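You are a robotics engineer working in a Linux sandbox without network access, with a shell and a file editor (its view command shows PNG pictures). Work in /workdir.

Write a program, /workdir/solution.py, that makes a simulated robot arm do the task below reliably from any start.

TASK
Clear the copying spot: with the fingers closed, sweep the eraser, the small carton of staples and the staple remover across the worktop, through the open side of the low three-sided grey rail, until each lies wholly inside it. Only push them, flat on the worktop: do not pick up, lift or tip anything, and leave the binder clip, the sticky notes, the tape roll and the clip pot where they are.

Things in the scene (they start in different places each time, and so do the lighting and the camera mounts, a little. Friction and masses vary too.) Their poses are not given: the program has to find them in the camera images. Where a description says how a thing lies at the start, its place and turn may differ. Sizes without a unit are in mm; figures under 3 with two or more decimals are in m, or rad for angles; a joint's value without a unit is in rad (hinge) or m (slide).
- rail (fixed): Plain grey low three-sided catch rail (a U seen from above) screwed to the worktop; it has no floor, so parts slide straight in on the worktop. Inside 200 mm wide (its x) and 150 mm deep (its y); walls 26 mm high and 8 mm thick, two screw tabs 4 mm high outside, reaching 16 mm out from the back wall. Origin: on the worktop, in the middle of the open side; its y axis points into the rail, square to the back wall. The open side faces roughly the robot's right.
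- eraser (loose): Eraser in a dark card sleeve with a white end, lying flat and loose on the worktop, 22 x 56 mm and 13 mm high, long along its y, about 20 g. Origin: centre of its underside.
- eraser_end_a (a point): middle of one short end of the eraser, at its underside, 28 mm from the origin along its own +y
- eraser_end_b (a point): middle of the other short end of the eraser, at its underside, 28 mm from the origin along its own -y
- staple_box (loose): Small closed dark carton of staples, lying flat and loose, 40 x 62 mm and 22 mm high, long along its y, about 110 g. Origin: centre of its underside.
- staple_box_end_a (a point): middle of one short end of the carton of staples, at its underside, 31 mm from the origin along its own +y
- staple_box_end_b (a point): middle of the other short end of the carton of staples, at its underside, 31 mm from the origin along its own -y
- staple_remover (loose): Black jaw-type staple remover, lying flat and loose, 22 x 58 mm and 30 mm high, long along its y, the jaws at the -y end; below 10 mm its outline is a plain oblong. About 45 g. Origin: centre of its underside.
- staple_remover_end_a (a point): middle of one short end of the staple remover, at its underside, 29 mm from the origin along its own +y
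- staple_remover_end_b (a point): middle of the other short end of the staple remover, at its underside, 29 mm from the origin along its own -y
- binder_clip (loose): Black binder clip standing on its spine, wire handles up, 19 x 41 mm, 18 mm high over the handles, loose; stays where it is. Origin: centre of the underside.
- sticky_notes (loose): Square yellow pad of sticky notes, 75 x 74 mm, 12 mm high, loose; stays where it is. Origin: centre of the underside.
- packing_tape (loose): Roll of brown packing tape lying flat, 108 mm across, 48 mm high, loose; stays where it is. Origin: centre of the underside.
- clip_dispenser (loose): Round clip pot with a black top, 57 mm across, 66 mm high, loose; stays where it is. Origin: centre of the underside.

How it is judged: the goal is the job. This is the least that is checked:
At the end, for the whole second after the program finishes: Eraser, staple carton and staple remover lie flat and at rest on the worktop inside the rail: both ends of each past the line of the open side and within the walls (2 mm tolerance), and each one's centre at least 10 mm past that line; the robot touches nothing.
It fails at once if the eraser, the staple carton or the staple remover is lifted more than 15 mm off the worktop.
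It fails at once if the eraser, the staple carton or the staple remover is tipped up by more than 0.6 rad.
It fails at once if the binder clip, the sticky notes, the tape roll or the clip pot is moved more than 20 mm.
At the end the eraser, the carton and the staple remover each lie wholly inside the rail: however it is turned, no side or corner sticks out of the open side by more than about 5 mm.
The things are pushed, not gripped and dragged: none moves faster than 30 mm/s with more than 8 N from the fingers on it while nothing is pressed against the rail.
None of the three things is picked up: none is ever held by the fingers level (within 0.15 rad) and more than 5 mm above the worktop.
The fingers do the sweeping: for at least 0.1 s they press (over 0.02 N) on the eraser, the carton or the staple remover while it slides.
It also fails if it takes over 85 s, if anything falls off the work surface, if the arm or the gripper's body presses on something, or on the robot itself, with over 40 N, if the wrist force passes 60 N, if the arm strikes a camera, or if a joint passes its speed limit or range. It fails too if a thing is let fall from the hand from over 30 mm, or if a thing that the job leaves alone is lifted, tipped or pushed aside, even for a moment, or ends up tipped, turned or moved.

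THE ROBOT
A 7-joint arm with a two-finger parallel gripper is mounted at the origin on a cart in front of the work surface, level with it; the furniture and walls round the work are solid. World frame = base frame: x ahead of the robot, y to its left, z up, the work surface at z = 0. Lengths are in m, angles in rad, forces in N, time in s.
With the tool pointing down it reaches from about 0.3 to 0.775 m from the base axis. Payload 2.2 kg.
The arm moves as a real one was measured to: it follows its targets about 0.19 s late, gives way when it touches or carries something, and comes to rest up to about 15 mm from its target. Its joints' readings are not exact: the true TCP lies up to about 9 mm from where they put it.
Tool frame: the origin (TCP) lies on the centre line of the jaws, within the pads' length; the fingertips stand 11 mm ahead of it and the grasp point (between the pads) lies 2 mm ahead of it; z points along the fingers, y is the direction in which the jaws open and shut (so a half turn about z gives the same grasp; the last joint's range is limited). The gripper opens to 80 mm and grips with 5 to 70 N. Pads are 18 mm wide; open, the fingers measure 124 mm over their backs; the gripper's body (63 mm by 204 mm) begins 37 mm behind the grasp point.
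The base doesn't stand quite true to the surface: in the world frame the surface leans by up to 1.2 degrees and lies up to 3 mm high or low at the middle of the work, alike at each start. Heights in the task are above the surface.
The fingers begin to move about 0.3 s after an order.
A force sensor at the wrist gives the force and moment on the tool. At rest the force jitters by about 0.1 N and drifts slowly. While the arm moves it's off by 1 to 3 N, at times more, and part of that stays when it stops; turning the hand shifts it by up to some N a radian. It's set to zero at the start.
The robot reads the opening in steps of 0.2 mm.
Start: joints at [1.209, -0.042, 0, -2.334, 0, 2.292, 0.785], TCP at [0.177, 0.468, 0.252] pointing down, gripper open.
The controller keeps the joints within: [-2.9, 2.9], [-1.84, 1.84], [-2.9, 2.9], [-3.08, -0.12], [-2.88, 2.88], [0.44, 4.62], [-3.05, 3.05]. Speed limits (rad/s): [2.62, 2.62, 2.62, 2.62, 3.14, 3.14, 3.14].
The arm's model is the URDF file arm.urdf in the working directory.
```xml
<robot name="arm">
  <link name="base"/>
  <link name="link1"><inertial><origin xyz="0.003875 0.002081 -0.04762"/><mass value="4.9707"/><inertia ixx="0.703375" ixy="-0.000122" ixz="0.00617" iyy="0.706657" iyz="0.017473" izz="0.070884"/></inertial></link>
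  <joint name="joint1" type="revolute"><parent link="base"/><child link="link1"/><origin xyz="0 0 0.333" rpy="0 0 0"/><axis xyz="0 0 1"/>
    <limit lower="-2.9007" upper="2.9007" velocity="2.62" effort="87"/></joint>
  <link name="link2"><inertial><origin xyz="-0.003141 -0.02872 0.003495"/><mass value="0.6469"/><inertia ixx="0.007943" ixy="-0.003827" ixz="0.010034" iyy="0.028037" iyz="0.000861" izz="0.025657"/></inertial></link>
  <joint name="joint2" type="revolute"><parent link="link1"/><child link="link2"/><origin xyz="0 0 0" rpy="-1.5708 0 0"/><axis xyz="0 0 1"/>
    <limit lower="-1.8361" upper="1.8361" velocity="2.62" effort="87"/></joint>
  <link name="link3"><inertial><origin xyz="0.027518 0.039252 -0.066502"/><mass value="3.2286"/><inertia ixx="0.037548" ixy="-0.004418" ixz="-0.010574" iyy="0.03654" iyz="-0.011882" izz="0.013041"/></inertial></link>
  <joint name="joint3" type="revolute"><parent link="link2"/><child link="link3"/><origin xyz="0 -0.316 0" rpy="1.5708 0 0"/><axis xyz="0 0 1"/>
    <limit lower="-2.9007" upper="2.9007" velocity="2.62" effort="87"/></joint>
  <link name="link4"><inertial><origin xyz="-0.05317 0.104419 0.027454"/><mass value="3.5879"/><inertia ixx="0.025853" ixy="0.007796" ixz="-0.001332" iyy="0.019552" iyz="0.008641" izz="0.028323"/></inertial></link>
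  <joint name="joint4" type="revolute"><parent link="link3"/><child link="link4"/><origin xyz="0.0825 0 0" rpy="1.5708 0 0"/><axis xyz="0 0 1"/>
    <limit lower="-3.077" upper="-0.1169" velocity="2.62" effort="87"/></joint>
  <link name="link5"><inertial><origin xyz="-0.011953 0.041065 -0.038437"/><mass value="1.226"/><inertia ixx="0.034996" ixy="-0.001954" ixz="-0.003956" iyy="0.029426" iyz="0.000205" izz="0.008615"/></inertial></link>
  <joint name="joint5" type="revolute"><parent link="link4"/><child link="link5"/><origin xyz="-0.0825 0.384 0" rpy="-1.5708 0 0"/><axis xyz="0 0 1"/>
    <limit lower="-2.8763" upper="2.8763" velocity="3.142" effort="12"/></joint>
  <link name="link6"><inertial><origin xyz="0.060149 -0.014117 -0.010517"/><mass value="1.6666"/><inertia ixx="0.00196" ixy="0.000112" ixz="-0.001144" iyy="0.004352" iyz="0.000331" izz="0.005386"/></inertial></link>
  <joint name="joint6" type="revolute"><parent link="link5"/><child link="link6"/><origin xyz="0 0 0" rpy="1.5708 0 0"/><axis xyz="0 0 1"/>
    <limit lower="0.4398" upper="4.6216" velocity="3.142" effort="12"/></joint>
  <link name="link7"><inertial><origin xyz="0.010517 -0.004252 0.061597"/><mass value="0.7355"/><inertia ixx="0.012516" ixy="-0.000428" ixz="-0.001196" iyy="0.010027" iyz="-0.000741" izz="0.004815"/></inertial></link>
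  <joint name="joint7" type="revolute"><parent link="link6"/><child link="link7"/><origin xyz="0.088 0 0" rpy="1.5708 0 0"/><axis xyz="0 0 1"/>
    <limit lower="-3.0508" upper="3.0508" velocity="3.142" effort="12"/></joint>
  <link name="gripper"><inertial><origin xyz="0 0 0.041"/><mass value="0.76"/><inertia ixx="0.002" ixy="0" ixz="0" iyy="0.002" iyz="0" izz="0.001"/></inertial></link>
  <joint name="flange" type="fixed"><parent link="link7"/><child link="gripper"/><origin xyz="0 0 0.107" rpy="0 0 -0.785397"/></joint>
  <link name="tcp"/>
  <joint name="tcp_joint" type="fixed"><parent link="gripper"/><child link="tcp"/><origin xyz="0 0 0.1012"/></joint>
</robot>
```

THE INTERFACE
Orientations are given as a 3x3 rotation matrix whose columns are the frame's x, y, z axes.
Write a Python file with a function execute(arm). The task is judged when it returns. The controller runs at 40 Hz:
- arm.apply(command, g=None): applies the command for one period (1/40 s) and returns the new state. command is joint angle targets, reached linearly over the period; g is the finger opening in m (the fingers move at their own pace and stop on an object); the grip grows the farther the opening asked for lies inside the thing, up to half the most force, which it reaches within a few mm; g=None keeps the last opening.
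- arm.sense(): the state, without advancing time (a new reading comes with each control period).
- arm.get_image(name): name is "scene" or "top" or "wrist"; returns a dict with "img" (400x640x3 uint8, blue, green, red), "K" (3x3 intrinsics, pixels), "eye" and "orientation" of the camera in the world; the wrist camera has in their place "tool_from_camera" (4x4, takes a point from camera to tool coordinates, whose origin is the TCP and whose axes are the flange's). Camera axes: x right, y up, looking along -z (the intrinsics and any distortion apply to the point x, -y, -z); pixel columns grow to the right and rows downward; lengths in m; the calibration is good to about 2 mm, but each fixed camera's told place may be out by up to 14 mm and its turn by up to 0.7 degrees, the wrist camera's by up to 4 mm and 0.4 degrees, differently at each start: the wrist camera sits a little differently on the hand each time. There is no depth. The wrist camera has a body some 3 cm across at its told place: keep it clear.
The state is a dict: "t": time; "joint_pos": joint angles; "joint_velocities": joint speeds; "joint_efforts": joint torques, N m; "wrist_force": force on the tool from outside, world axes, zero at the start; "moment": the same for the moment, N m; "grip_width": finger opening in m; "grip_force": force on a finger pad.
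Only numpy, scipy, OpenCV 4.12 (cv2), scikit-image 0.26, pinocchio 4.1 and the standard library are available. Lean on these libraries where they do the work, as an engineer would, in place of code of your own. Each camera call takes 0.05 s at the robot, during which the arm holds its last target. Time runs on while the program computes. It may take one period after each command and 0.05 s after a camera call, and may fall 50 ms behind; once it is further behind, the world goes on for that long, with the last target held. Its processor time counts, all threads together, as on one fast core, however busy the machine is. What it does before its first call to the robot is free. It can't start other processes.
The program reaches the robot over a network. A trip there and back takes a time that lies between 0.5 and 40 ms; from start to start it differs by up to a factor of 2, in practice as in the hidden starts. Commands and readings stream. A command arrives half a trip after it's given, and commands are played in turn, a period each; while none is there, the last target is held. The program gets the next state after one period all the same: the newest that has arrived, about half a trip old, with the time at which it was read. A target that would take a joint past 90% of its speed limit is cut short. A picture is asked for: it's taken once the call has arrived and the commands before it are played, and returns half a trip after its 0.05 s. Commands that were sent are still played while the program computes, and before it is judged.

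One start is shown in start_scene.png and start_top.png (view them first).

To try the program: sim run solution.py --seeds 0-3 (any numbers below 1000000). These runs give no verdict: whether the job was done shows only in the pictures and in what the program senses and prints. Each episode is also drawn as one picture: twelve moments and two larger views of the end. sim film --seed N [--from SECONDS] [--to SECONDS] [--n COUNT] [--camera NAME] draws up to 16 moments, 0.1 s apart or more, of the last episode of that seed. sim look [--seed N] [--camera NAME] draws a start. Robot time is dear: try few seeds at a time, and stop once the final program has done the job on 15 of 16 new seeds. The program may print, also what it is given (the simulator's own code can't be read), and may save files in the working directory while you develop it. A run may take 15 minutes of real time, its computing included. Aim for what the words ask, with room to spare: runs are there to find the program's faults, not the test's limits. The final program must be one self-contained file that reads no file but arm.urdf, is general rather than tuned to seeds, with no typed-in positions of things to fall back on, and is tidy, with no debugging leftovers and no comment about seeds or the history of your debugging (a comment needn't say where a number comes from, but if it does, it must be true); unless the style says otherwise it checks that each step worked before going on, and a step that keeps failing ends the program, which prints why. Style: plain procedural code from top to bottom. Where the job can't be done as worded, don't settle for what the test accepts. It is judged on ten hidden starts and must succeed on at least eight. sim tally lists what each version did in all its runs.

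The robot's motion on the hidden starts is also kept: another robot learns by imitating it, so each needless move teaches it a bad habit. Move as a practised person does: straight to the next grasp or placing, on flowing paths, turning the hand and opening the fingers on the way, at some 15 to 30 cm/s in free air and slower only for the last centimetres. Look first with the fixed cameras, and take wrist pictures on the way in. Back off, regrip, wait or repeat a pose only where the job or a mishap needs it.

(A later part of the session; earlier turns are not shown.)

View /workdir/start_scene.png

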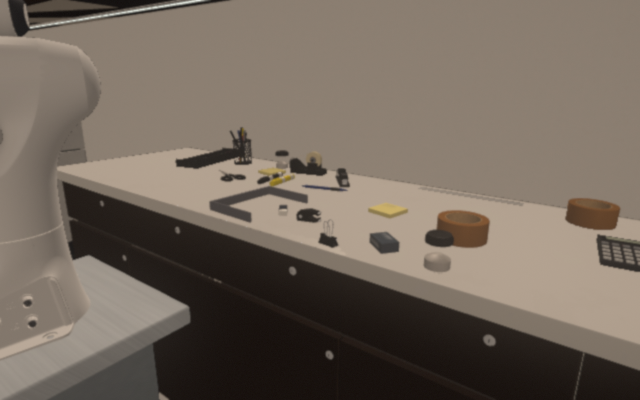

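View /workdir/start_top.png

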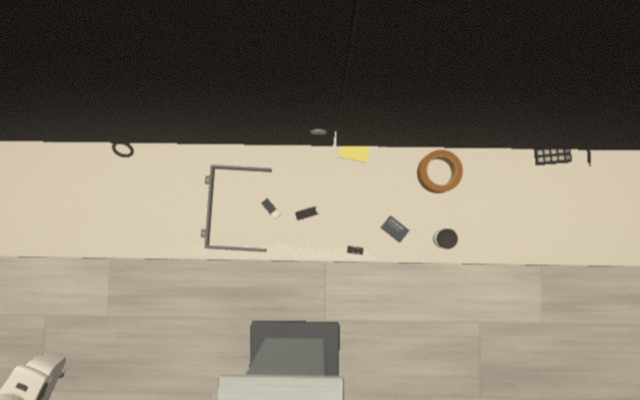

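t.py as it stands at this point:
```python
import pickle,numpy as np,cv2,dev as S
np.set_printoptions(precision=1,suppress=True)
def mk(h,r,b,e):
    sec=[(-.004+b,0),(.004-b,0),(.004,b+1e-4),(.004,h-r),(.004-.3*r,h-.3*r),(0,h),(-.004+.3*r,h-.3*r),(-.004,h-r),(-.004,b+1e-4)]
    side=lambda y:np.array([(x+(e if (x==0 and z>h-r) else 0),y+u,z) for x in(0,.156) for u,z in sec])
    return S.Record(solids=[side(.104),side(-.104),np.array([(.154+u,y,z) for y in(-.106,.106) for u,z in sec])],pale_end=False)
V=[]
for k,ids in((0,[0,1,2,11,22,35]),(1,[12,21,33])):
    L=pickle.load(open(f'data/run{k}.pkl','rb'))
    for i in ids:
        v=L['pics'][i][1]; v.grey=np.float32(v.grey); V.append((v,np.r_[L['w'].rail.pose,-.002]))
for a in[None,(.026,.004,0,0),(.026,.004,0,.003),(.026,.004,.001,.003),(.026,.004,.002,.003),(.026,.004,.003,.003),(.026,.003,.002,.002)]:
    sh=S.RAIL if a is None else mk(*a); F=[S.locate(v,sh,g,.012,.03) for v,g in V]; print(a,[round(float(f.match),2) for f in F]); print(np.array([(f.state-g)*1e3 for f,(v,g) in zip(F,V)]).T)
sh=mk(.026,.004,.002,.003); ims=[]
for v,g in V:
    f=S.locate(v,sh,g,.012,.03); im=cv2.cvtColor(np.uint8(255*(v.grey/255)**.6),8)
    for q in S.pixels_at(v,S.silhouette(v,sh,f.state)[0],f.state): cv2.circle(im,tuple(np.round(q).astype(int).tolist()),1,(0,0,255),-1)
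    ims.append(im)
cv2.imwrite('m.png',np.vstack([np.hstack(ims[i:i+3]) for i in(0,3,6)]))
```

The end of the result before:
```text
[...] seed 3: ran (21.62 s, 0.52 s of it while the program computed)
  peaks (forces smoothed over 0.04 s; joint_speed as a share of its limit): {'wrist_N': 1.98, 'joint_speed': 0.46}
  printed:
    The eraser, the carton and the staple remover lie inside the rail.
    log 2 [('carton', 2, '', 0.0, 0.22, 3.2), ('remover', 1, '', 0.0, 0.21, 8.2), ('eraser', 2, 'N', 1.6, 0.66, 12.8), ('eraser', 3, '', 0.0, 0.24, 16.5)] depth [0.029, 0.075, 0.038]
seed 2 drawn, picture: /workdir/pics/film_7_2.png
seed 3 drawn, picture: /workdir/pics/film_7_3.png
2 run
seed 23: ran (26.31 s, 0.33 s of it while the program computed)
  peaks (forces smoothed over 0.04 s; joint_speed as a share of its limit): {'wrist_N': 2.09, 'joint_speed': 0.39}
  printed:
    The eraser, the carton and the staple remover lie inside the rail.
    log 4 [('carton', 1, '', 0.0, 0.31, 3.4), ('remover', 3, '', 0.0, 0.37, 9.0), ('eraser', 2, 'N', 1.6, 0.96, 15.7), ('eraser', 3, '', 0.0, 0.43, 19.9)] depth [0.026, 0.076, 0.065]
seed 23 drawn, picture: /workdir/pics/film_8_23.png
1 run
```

```bash
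cd /workdir; cat > chk.py <<'E'
import pickle,sys,numpy as np,cv2,dev as S
np.set_printoptions(precision=1,suppress=True,linewidth=170)
ims=[]
for k in sys.argv[1:]:
    L=pickle.load(open(f'data/run{k}.pkl','rb')); w=L['w']; d=L['top']; cam=np.eye(4);cam[:3,:3]=d['orientation'];cam[:3,3]=d['eye']
    a,b=[np.float32(L[n]['img']) for n in('top','top2')]; out=[]
    for o,z,r in zip(w.others,(.05,.03,.01,.01),(15,26,11,14)):
        c=S.project(d['K'],cam,np.r_[o.mapped[:2],z]).round().astype(int); A,B=[np.ascontiguousarray(x[c[1]-r:c[1]+r,c[0]-r:c[0]+r,0]) for x in(a,b)]
        try: cc,Wp=cv2.findTransformECC(A,B,np.eye(2,3,dtype='f'),cv2.MOTION_EUCLIDEAN,(3,50,1e-5),None,3); out.append('%.1f(%.2f)'%(2.6*np.linalg.norm(Wp@[r,r,1]-r),cc))
        except cv2.error: out.append('??')
    tips=[];slip=[];ms=[];no=0
    for i,name,ok,p0,p1,fs,lev,s in L['sights']:
        v=L['pics'][i][1]
        if s is not None and v.hand[2]<.025:
            if not ok: no+=1; continue
            f=max([f for f in fs if f],key=lambda f:f.match); ms.append(f.match)
            st=L['strokes'][s][1]
            if not st.recipe[6]: tips.append((v.hand[2]-f.state[3])*1e3)
            h=v.hand[3]-st.recipe[2]; slip.append([abs(S.to_local(np.r_[v.hand[:2],h],f.state[:2])[1]+st.tips.imag)*1e3,abs((f.state[2]-h+np.pi/4)%(np.pi/2)-np.pi/4)*57])
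    F=max(np.linalg.norm(l[0]['wrist_force']) for l in L['steps']); E=max(np.abs(S.hand_pose(l[0]['joint_pos'])-l[1])[:3].max() for l in L['steps'] if l[1][2]<.02)
    print(k,'moved mm pot/tape/clip/notes',' '.join(out),'| tip %.1f..%.1f'%(min(tips),max(tips)),'slip mm,deg',np.max(slip,0),'match>%.2f unseen %d F %.1f err %.1f'%(min(ms),no,F,E*1e3),'rail',w.rail.doubt is not None,[s[3] for s in L['strokes'] if s[3]])
    for n,st in enumerate(L['strokes']):
        if np.isnan(st[1].recipe[4]) or st[1].recipe[6]:
            for t,v in [p for p in L['pics'] if st[0]-.2<p[0]<st[2]][0:4]:
                im=cv2.cvtColor(np.uint8(255*(v.grey/255)**.7),8)
                for o,p,zs in zip(w.others,st[4],((0,.066),(0,.048),(0,),(0,.012))):
                    for z in zs:
                        P=np.c_[S.to_world(p,o.outline),np.full(len(o.outline),z+S.level(w,p))]
                        if ((v.camera[:3,3]-P)@v.camera[:3,2]).min()>.01: cv2.polylines(im,[S.project(v.K,v.camera,P).astype(np.int32)],True,(0,0,255),2)
                ims.append(cv2.putText(cv2.resize(im,None,fx=.6,fy=.6,interpolation=cv2.INTER_AREA),f'{k} s{n} {t:.1f}',(5,20),0,.6,(255,0,0),2))
if ims:
    while len(ims)%5: ims.append(0*ims[0])
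    cv2.imwrite('m3.png',np.vstack([np.hstack(ims[i:i+5]) for i in range(0,len(ims),5)]))
E
python3 chk.py 2 3 4; python3 an.py 4 | tail -32
```

View /workdir/m3.png

View /workdir/m.png

```text
2 moved mm pot/tape/clip/notes 0.0(1.00) 0.0(1.00) 0.0(1.00) 0.1(1.00) | tip 1.1..6.7 slip mm,deg [2.9 1.5] match>0.80 unseen 0 F 2.5 err 1.2 rail True []
3 moved mm pot/tape/clip/notes 0.0(1.00) 0.0(1.00) 0.0(1.00) 0.1(1.00) | tip 1.9..5.6 slip mm,deg [1.9 1.6] match>0.80 unseen 0 F 2.7 err 2.6 rail True []
4 moved mm pot/tape/clip/notes 0.0(1.00) 0.0(1.00) 0.0(1.00) 0.1(1.00) | tip 2.3..7.5 slip mm,deg [2.7 1.5] match>0.77 unseen 0 F 2.6 err 2.8 rail True []
15  10.3 remover ok s1 d [ 0.5 -0.4] rel [19.4 -0.2] -0.02 z 3.8 lev 2.5 tip 2.7 m 0.77 sh 0.70 [0.1 0.1 0.2]
16  10.7 remover ok s1 d [ 0.  -0.1] rel [19.3 -0.2] -0.02 z 2.9 lev 2.2 tip 3.7 m 0.78 sh 0.70 [0.1 0.1 0.2]
17  11.1 remover ok s1 d [ 0.  -0.1] rel [19.3 -0.2] -0.02 z 1.6 lev 1.4 tip 4.8 m 0.77 sh 0.70 [0.1 0.1 0.2]
18  11.5 remover ok s1 d [-0. -0.] rel [19.3 -0.2] -0.02 z 0.6 lev 0.6 tip 5.1 m 0.77 sh 0.70 [0.1 0.1 0.2]
19  11.9 remover ok s1 d [-0. -0.] rel [19.3 -0.1] -0.02 z -0.3 lev -0.3 tip 5.6 m 0.77 sh 0.71 [0.1 0.1 0.2]
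20  12.3 remover ok s1 d [-0. -0.] rel [19.2 -0.1] -0.02 z -0.8 lev -1.0 tip 5.5 m 0.77 sh 0.71 [0.1 0.1 0.2]
21  12.7 remover ok s1 d [-0. -0.] rel [19.2 -0.1] -0.02 z -1.0 lev -1.1 tip 5.3 m 0.77 sh 0.70 [0.1 0.1 0.2]
22  13.7 rail    ok sNone d [-1.4  0.3] rel [-35.5  46.3] -0.06 z -3.6 lev -0.9 tip 70.8 m 0.61 sh 0.60 [0.1 0.2 0.2]
22  13.7 carton  ok sNone d [-1.  -2.3] rel [65.2 81.2] 0.09 z -6.8 lev -0.9 tip 74.0 m 0.93 sh 1.00 [0.2 0.1 0.3]
22  13.7 remover ok sNone d [ 0.4 -0.9] rel [38.2 -3.3] -0.05 z -3.5 lev -1.2 tip 70.7 m 0.83 sh 1.00 [0.1 0.2 0.6]
23  15.2 eraser  NO sNone d [ 3.9 -5. ] rel [-38.1   5.2] 0.14 z 4.9 lev 3.0 tip 69.8 m 1.00 sh 0.42 [1.3 1.3 3. ]
24  15.6 eraser  ok sNone d [ 3.7 -4.2] rel [ -6.8 -47.7] 0.03 z 2.8 lev 3.0 tip 69.6 m 0.99 sh 1.00 [1.  0.2 1.4]
25  15.9 eraser  ok s2 d [-0.1 -0.1] rel [ -3.6 -52.2] 0.02 z 3.1 lev 3.1 tip 53.4 m 0.99 sh 1.00 [0.9 0.2 1.1]
26  17.0 eraser  ok s2 d [-1.1  2.6] rel [  2.7 -43.2] 0.03 z 6.0 lev 4.2 tip 2.3 m 0.96 sh 1.00 [0.5 0.1 0.4]
27  17.4 eraser  ok s2 d [-0.3  1.1] rel [  2.6 -43.1] 0.02 z 6.3 lev 4.5 tip 2.8 m 0.95 sh 1.00 [0.5 0.2 0.4]
28  17.7 eraser  ok s2 d [-0.   0.5] rel [  2.5 -43.2] 0.01 z 6.6 lev 4.7 tip 3.0 m 0.94 sh 1.00 [0.5 0.2 0.4]
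29  18.1 eraser  ok s2 d [0.  0.1] rel [  2.5 -43.2] 0.00 z 6.7 lev 4.9 tip 3.1 m 0.94 sh 1.00 [0.5 0.2 0.4]
30  18.9 eraser  ok sNone d [ 2.  -1.8] rel [ -0.4 -49.8] 0.01 z 3.5 lev 4.8 tip 74.9 m 0.99 sh 1.00 [0.9 0.5 1.5]
31  19.4 eraser  ok sNone d [ 0.8 -0.3] rel [  1.6 -47. ] 0.01 z 4.0 lev 4.8 tip 73.7 m 0.99 sh 1.00 [0.9 0.5 1.5]
32  19.8 eraser  ok sNone d [-2.8  0.3] rel [25.3 -4.1] 0.00 z 4.2 lev 4.9 tip 71.2 m 0.99 sh 1.00 [0.2 0.3 0.9]
33  20.1 eraser  ok s3 d [-0.5  0.2] rel [29.2  3.1] -0.00 z 4.5 lev 5.0 tip 54.6 m 0.98 sh 1.00 [0.1 0.2 0.7]
34  21.2 eraser  ok s3 d [ 0.8 -0.6] rel [19.3 -0.8] -0.00 z 5.6 lev 4.8 tip 4.0 m 0.98 sh 0.74 [0.1 0.2 0.3]
35  21.7 eraser  ok s3 d [ 0.3 -0.3] rel [19.3 -0.9] -0.01 z 4.5 lev 3.9 tip 5.0 m 0.98 sh 0.76 [0.1 0.2 0.3]
36  22.1 eraser  ok s3 d [ 0.1 -0.1] rel [19.3 -0.9] -0.01 z 3.4 lev 2.9 tip 4.7 m 0.98 sh 0.76 [0.1 0.2 0.3]
37  22.6 eraser  ok s3 d [0.1 0. ] rel [19.3 -0.9] -0.01 z 2.4 lev 1.8 tip 4.9 m 0.98 sh 0.76 [0.1 0.2 0.3]
38  23.1 eraser  ok s3 d [-0. -0.] rel [19.3 -0.9] -0.01 z 1.5 lev 0.7 tip 4.8 m 0.97 sh 0.76 [0.1 0.2 0.3]
39  23.6 eraser  ok s3 d [-0. -0.] rel [19.3 -0.9] -0.01 z 0.7 lev -0.4 tip 4.7 m 0.97 sh 0.76 [0.1 0.2 0.3]
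40  24.0 eraser  ok s3 d [-0.  0.] rel [19.3 -0.9] -0.01 z 0.4 lev -0.6 tip 4.4 m 0.97 sh 0.75 [0.1 0.2 0.3]
41  24.8 rail    ok sNone d [-0.5  1. ] rel [-11.5  45.8] -0.02 z -3.4 lev -0.5 tip 74.9 m 0.69 sh 0.46 [0.2 0.3 0.2]
41  24.8 eraser  ok sNone d [ 1.2 -0.8] rel [24.4 -1.9] -0.01 z -1.7 lev -0.6 tip 73.3 m 0.99 sh 1.00 [0.2 0.3 0.9]
41  24.8 carton  ok sNone d [-0.4 -1.1] rel [87.8 84.4] 0.13 z -6.7 lev -0.6 tip 78.2 m 0.92 sh 0.99 [0.2 0.1 0.3]
41  24.8 remover ok sNone d [0.6 0.6] rel [64.4 -1. ] 0.01 z -2.5 lev -0.7 tip 74.0 m 0.94 sh 1.00 [0.1 0.1 0.5]
```

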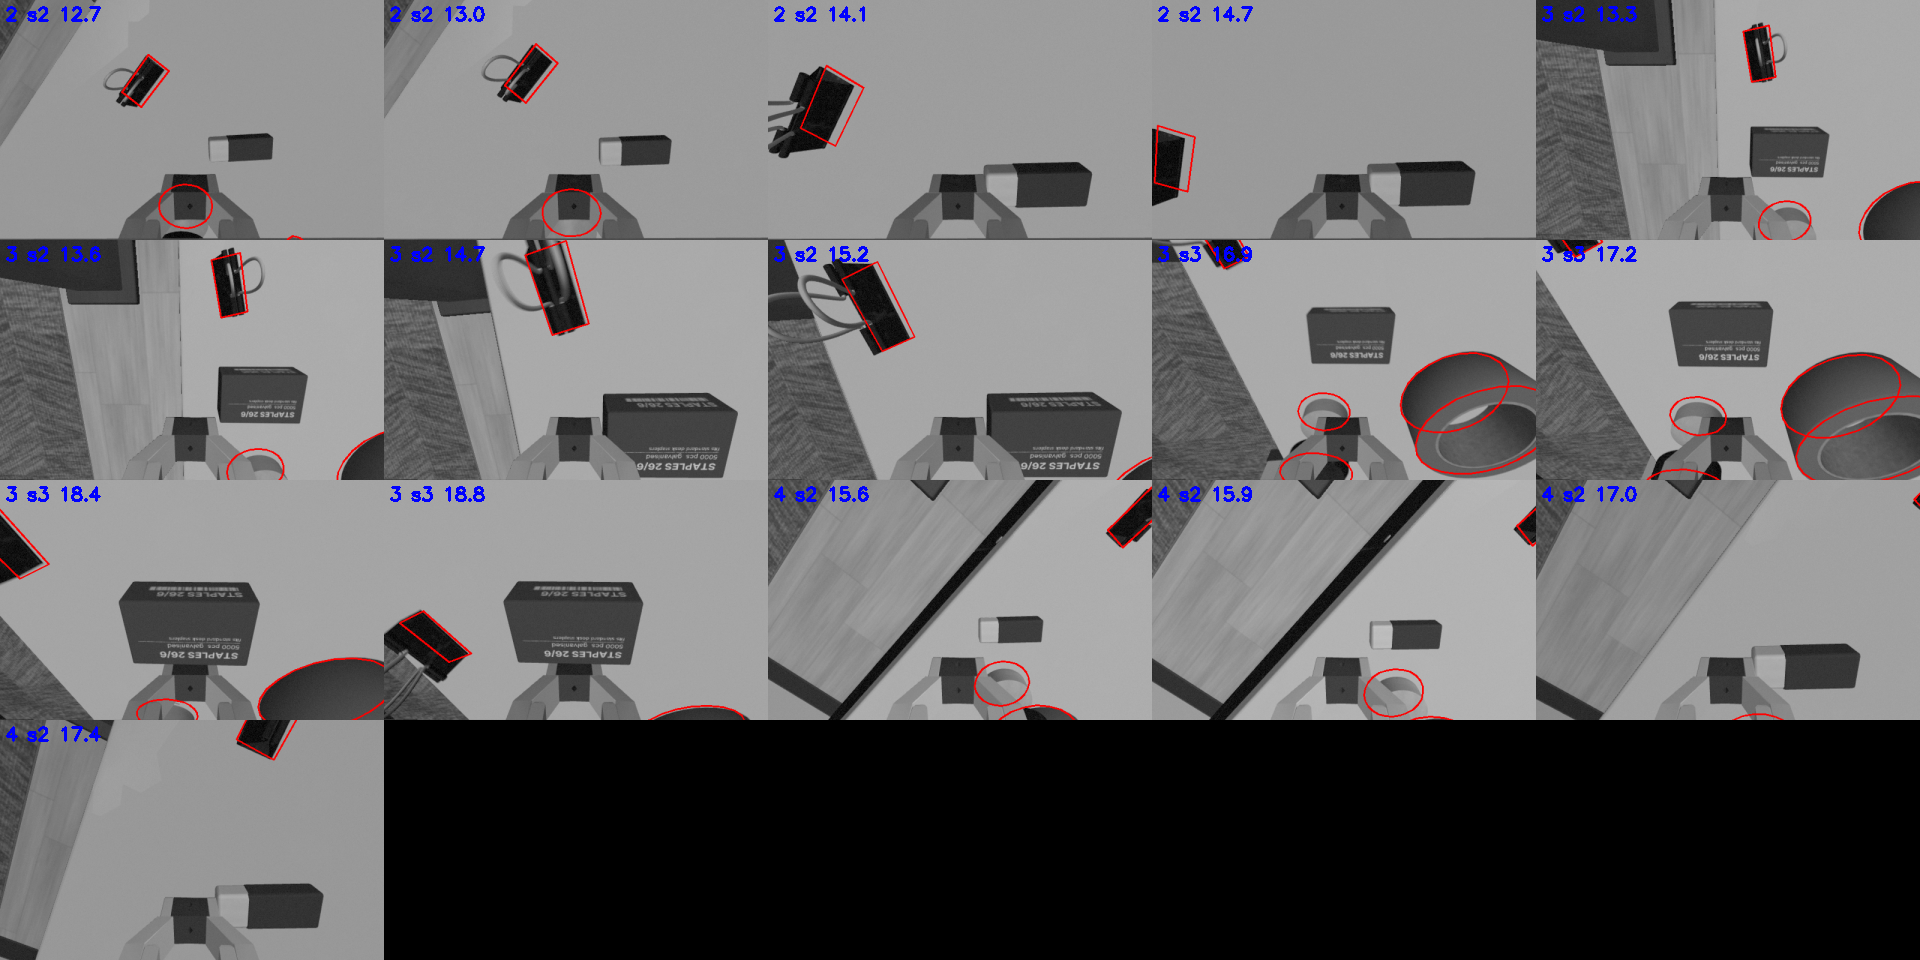

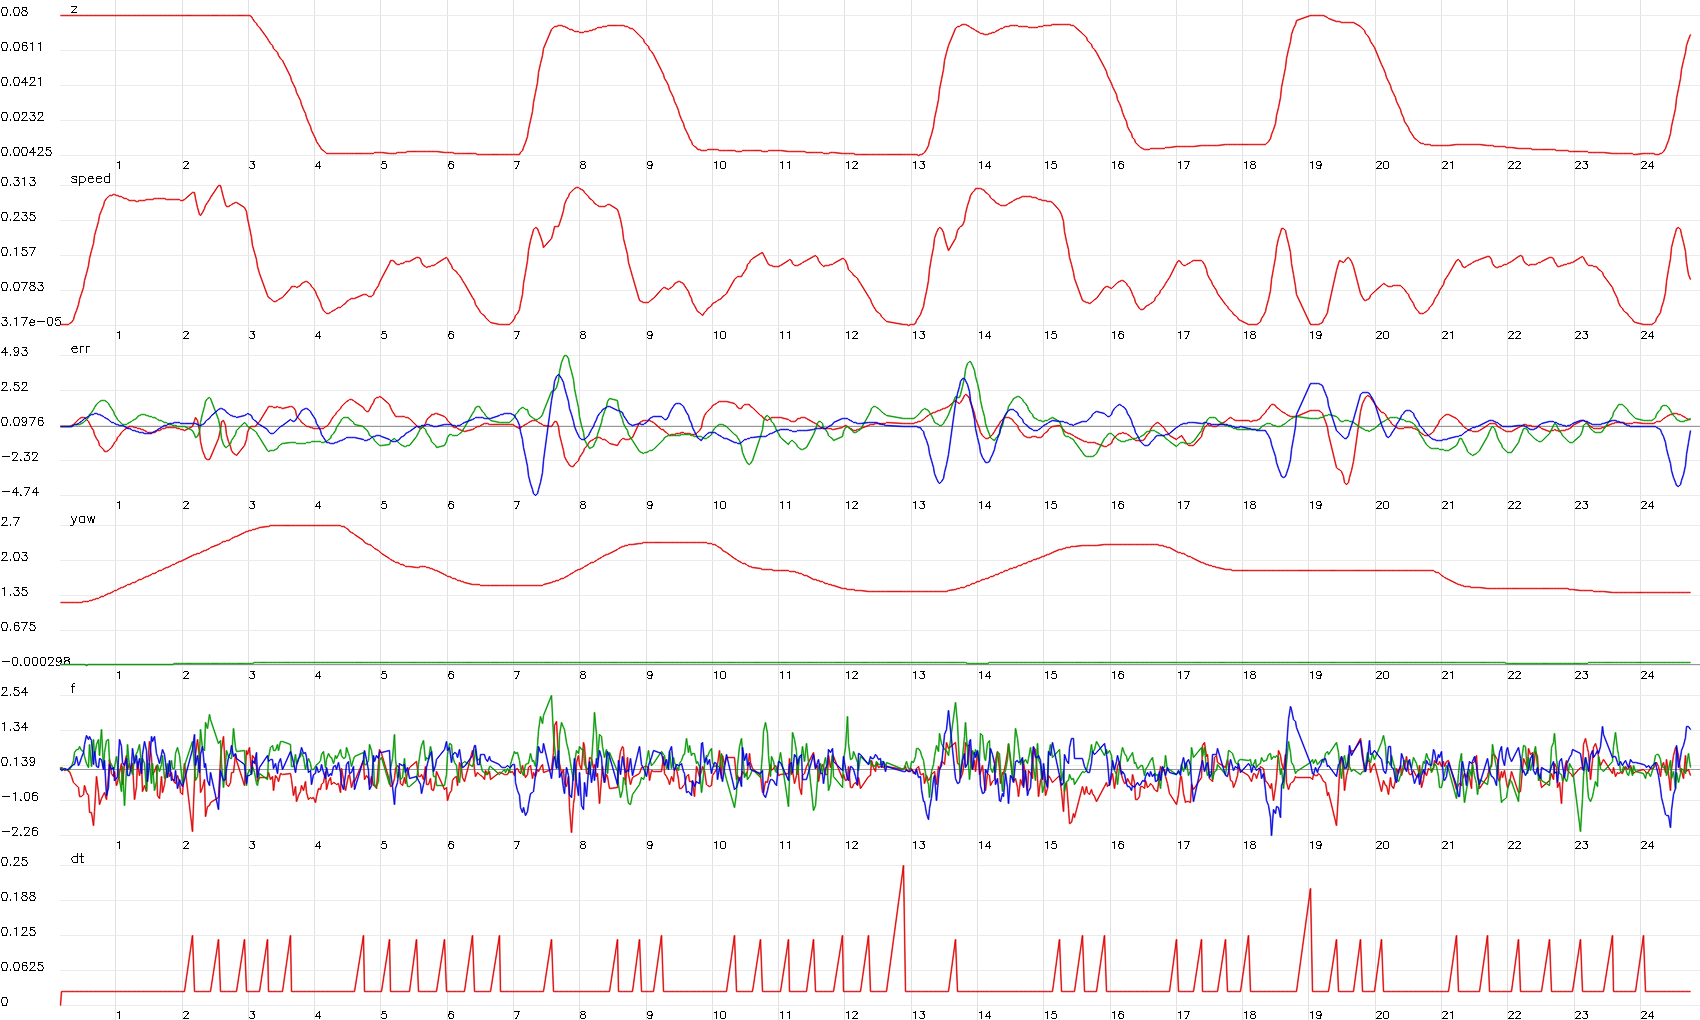

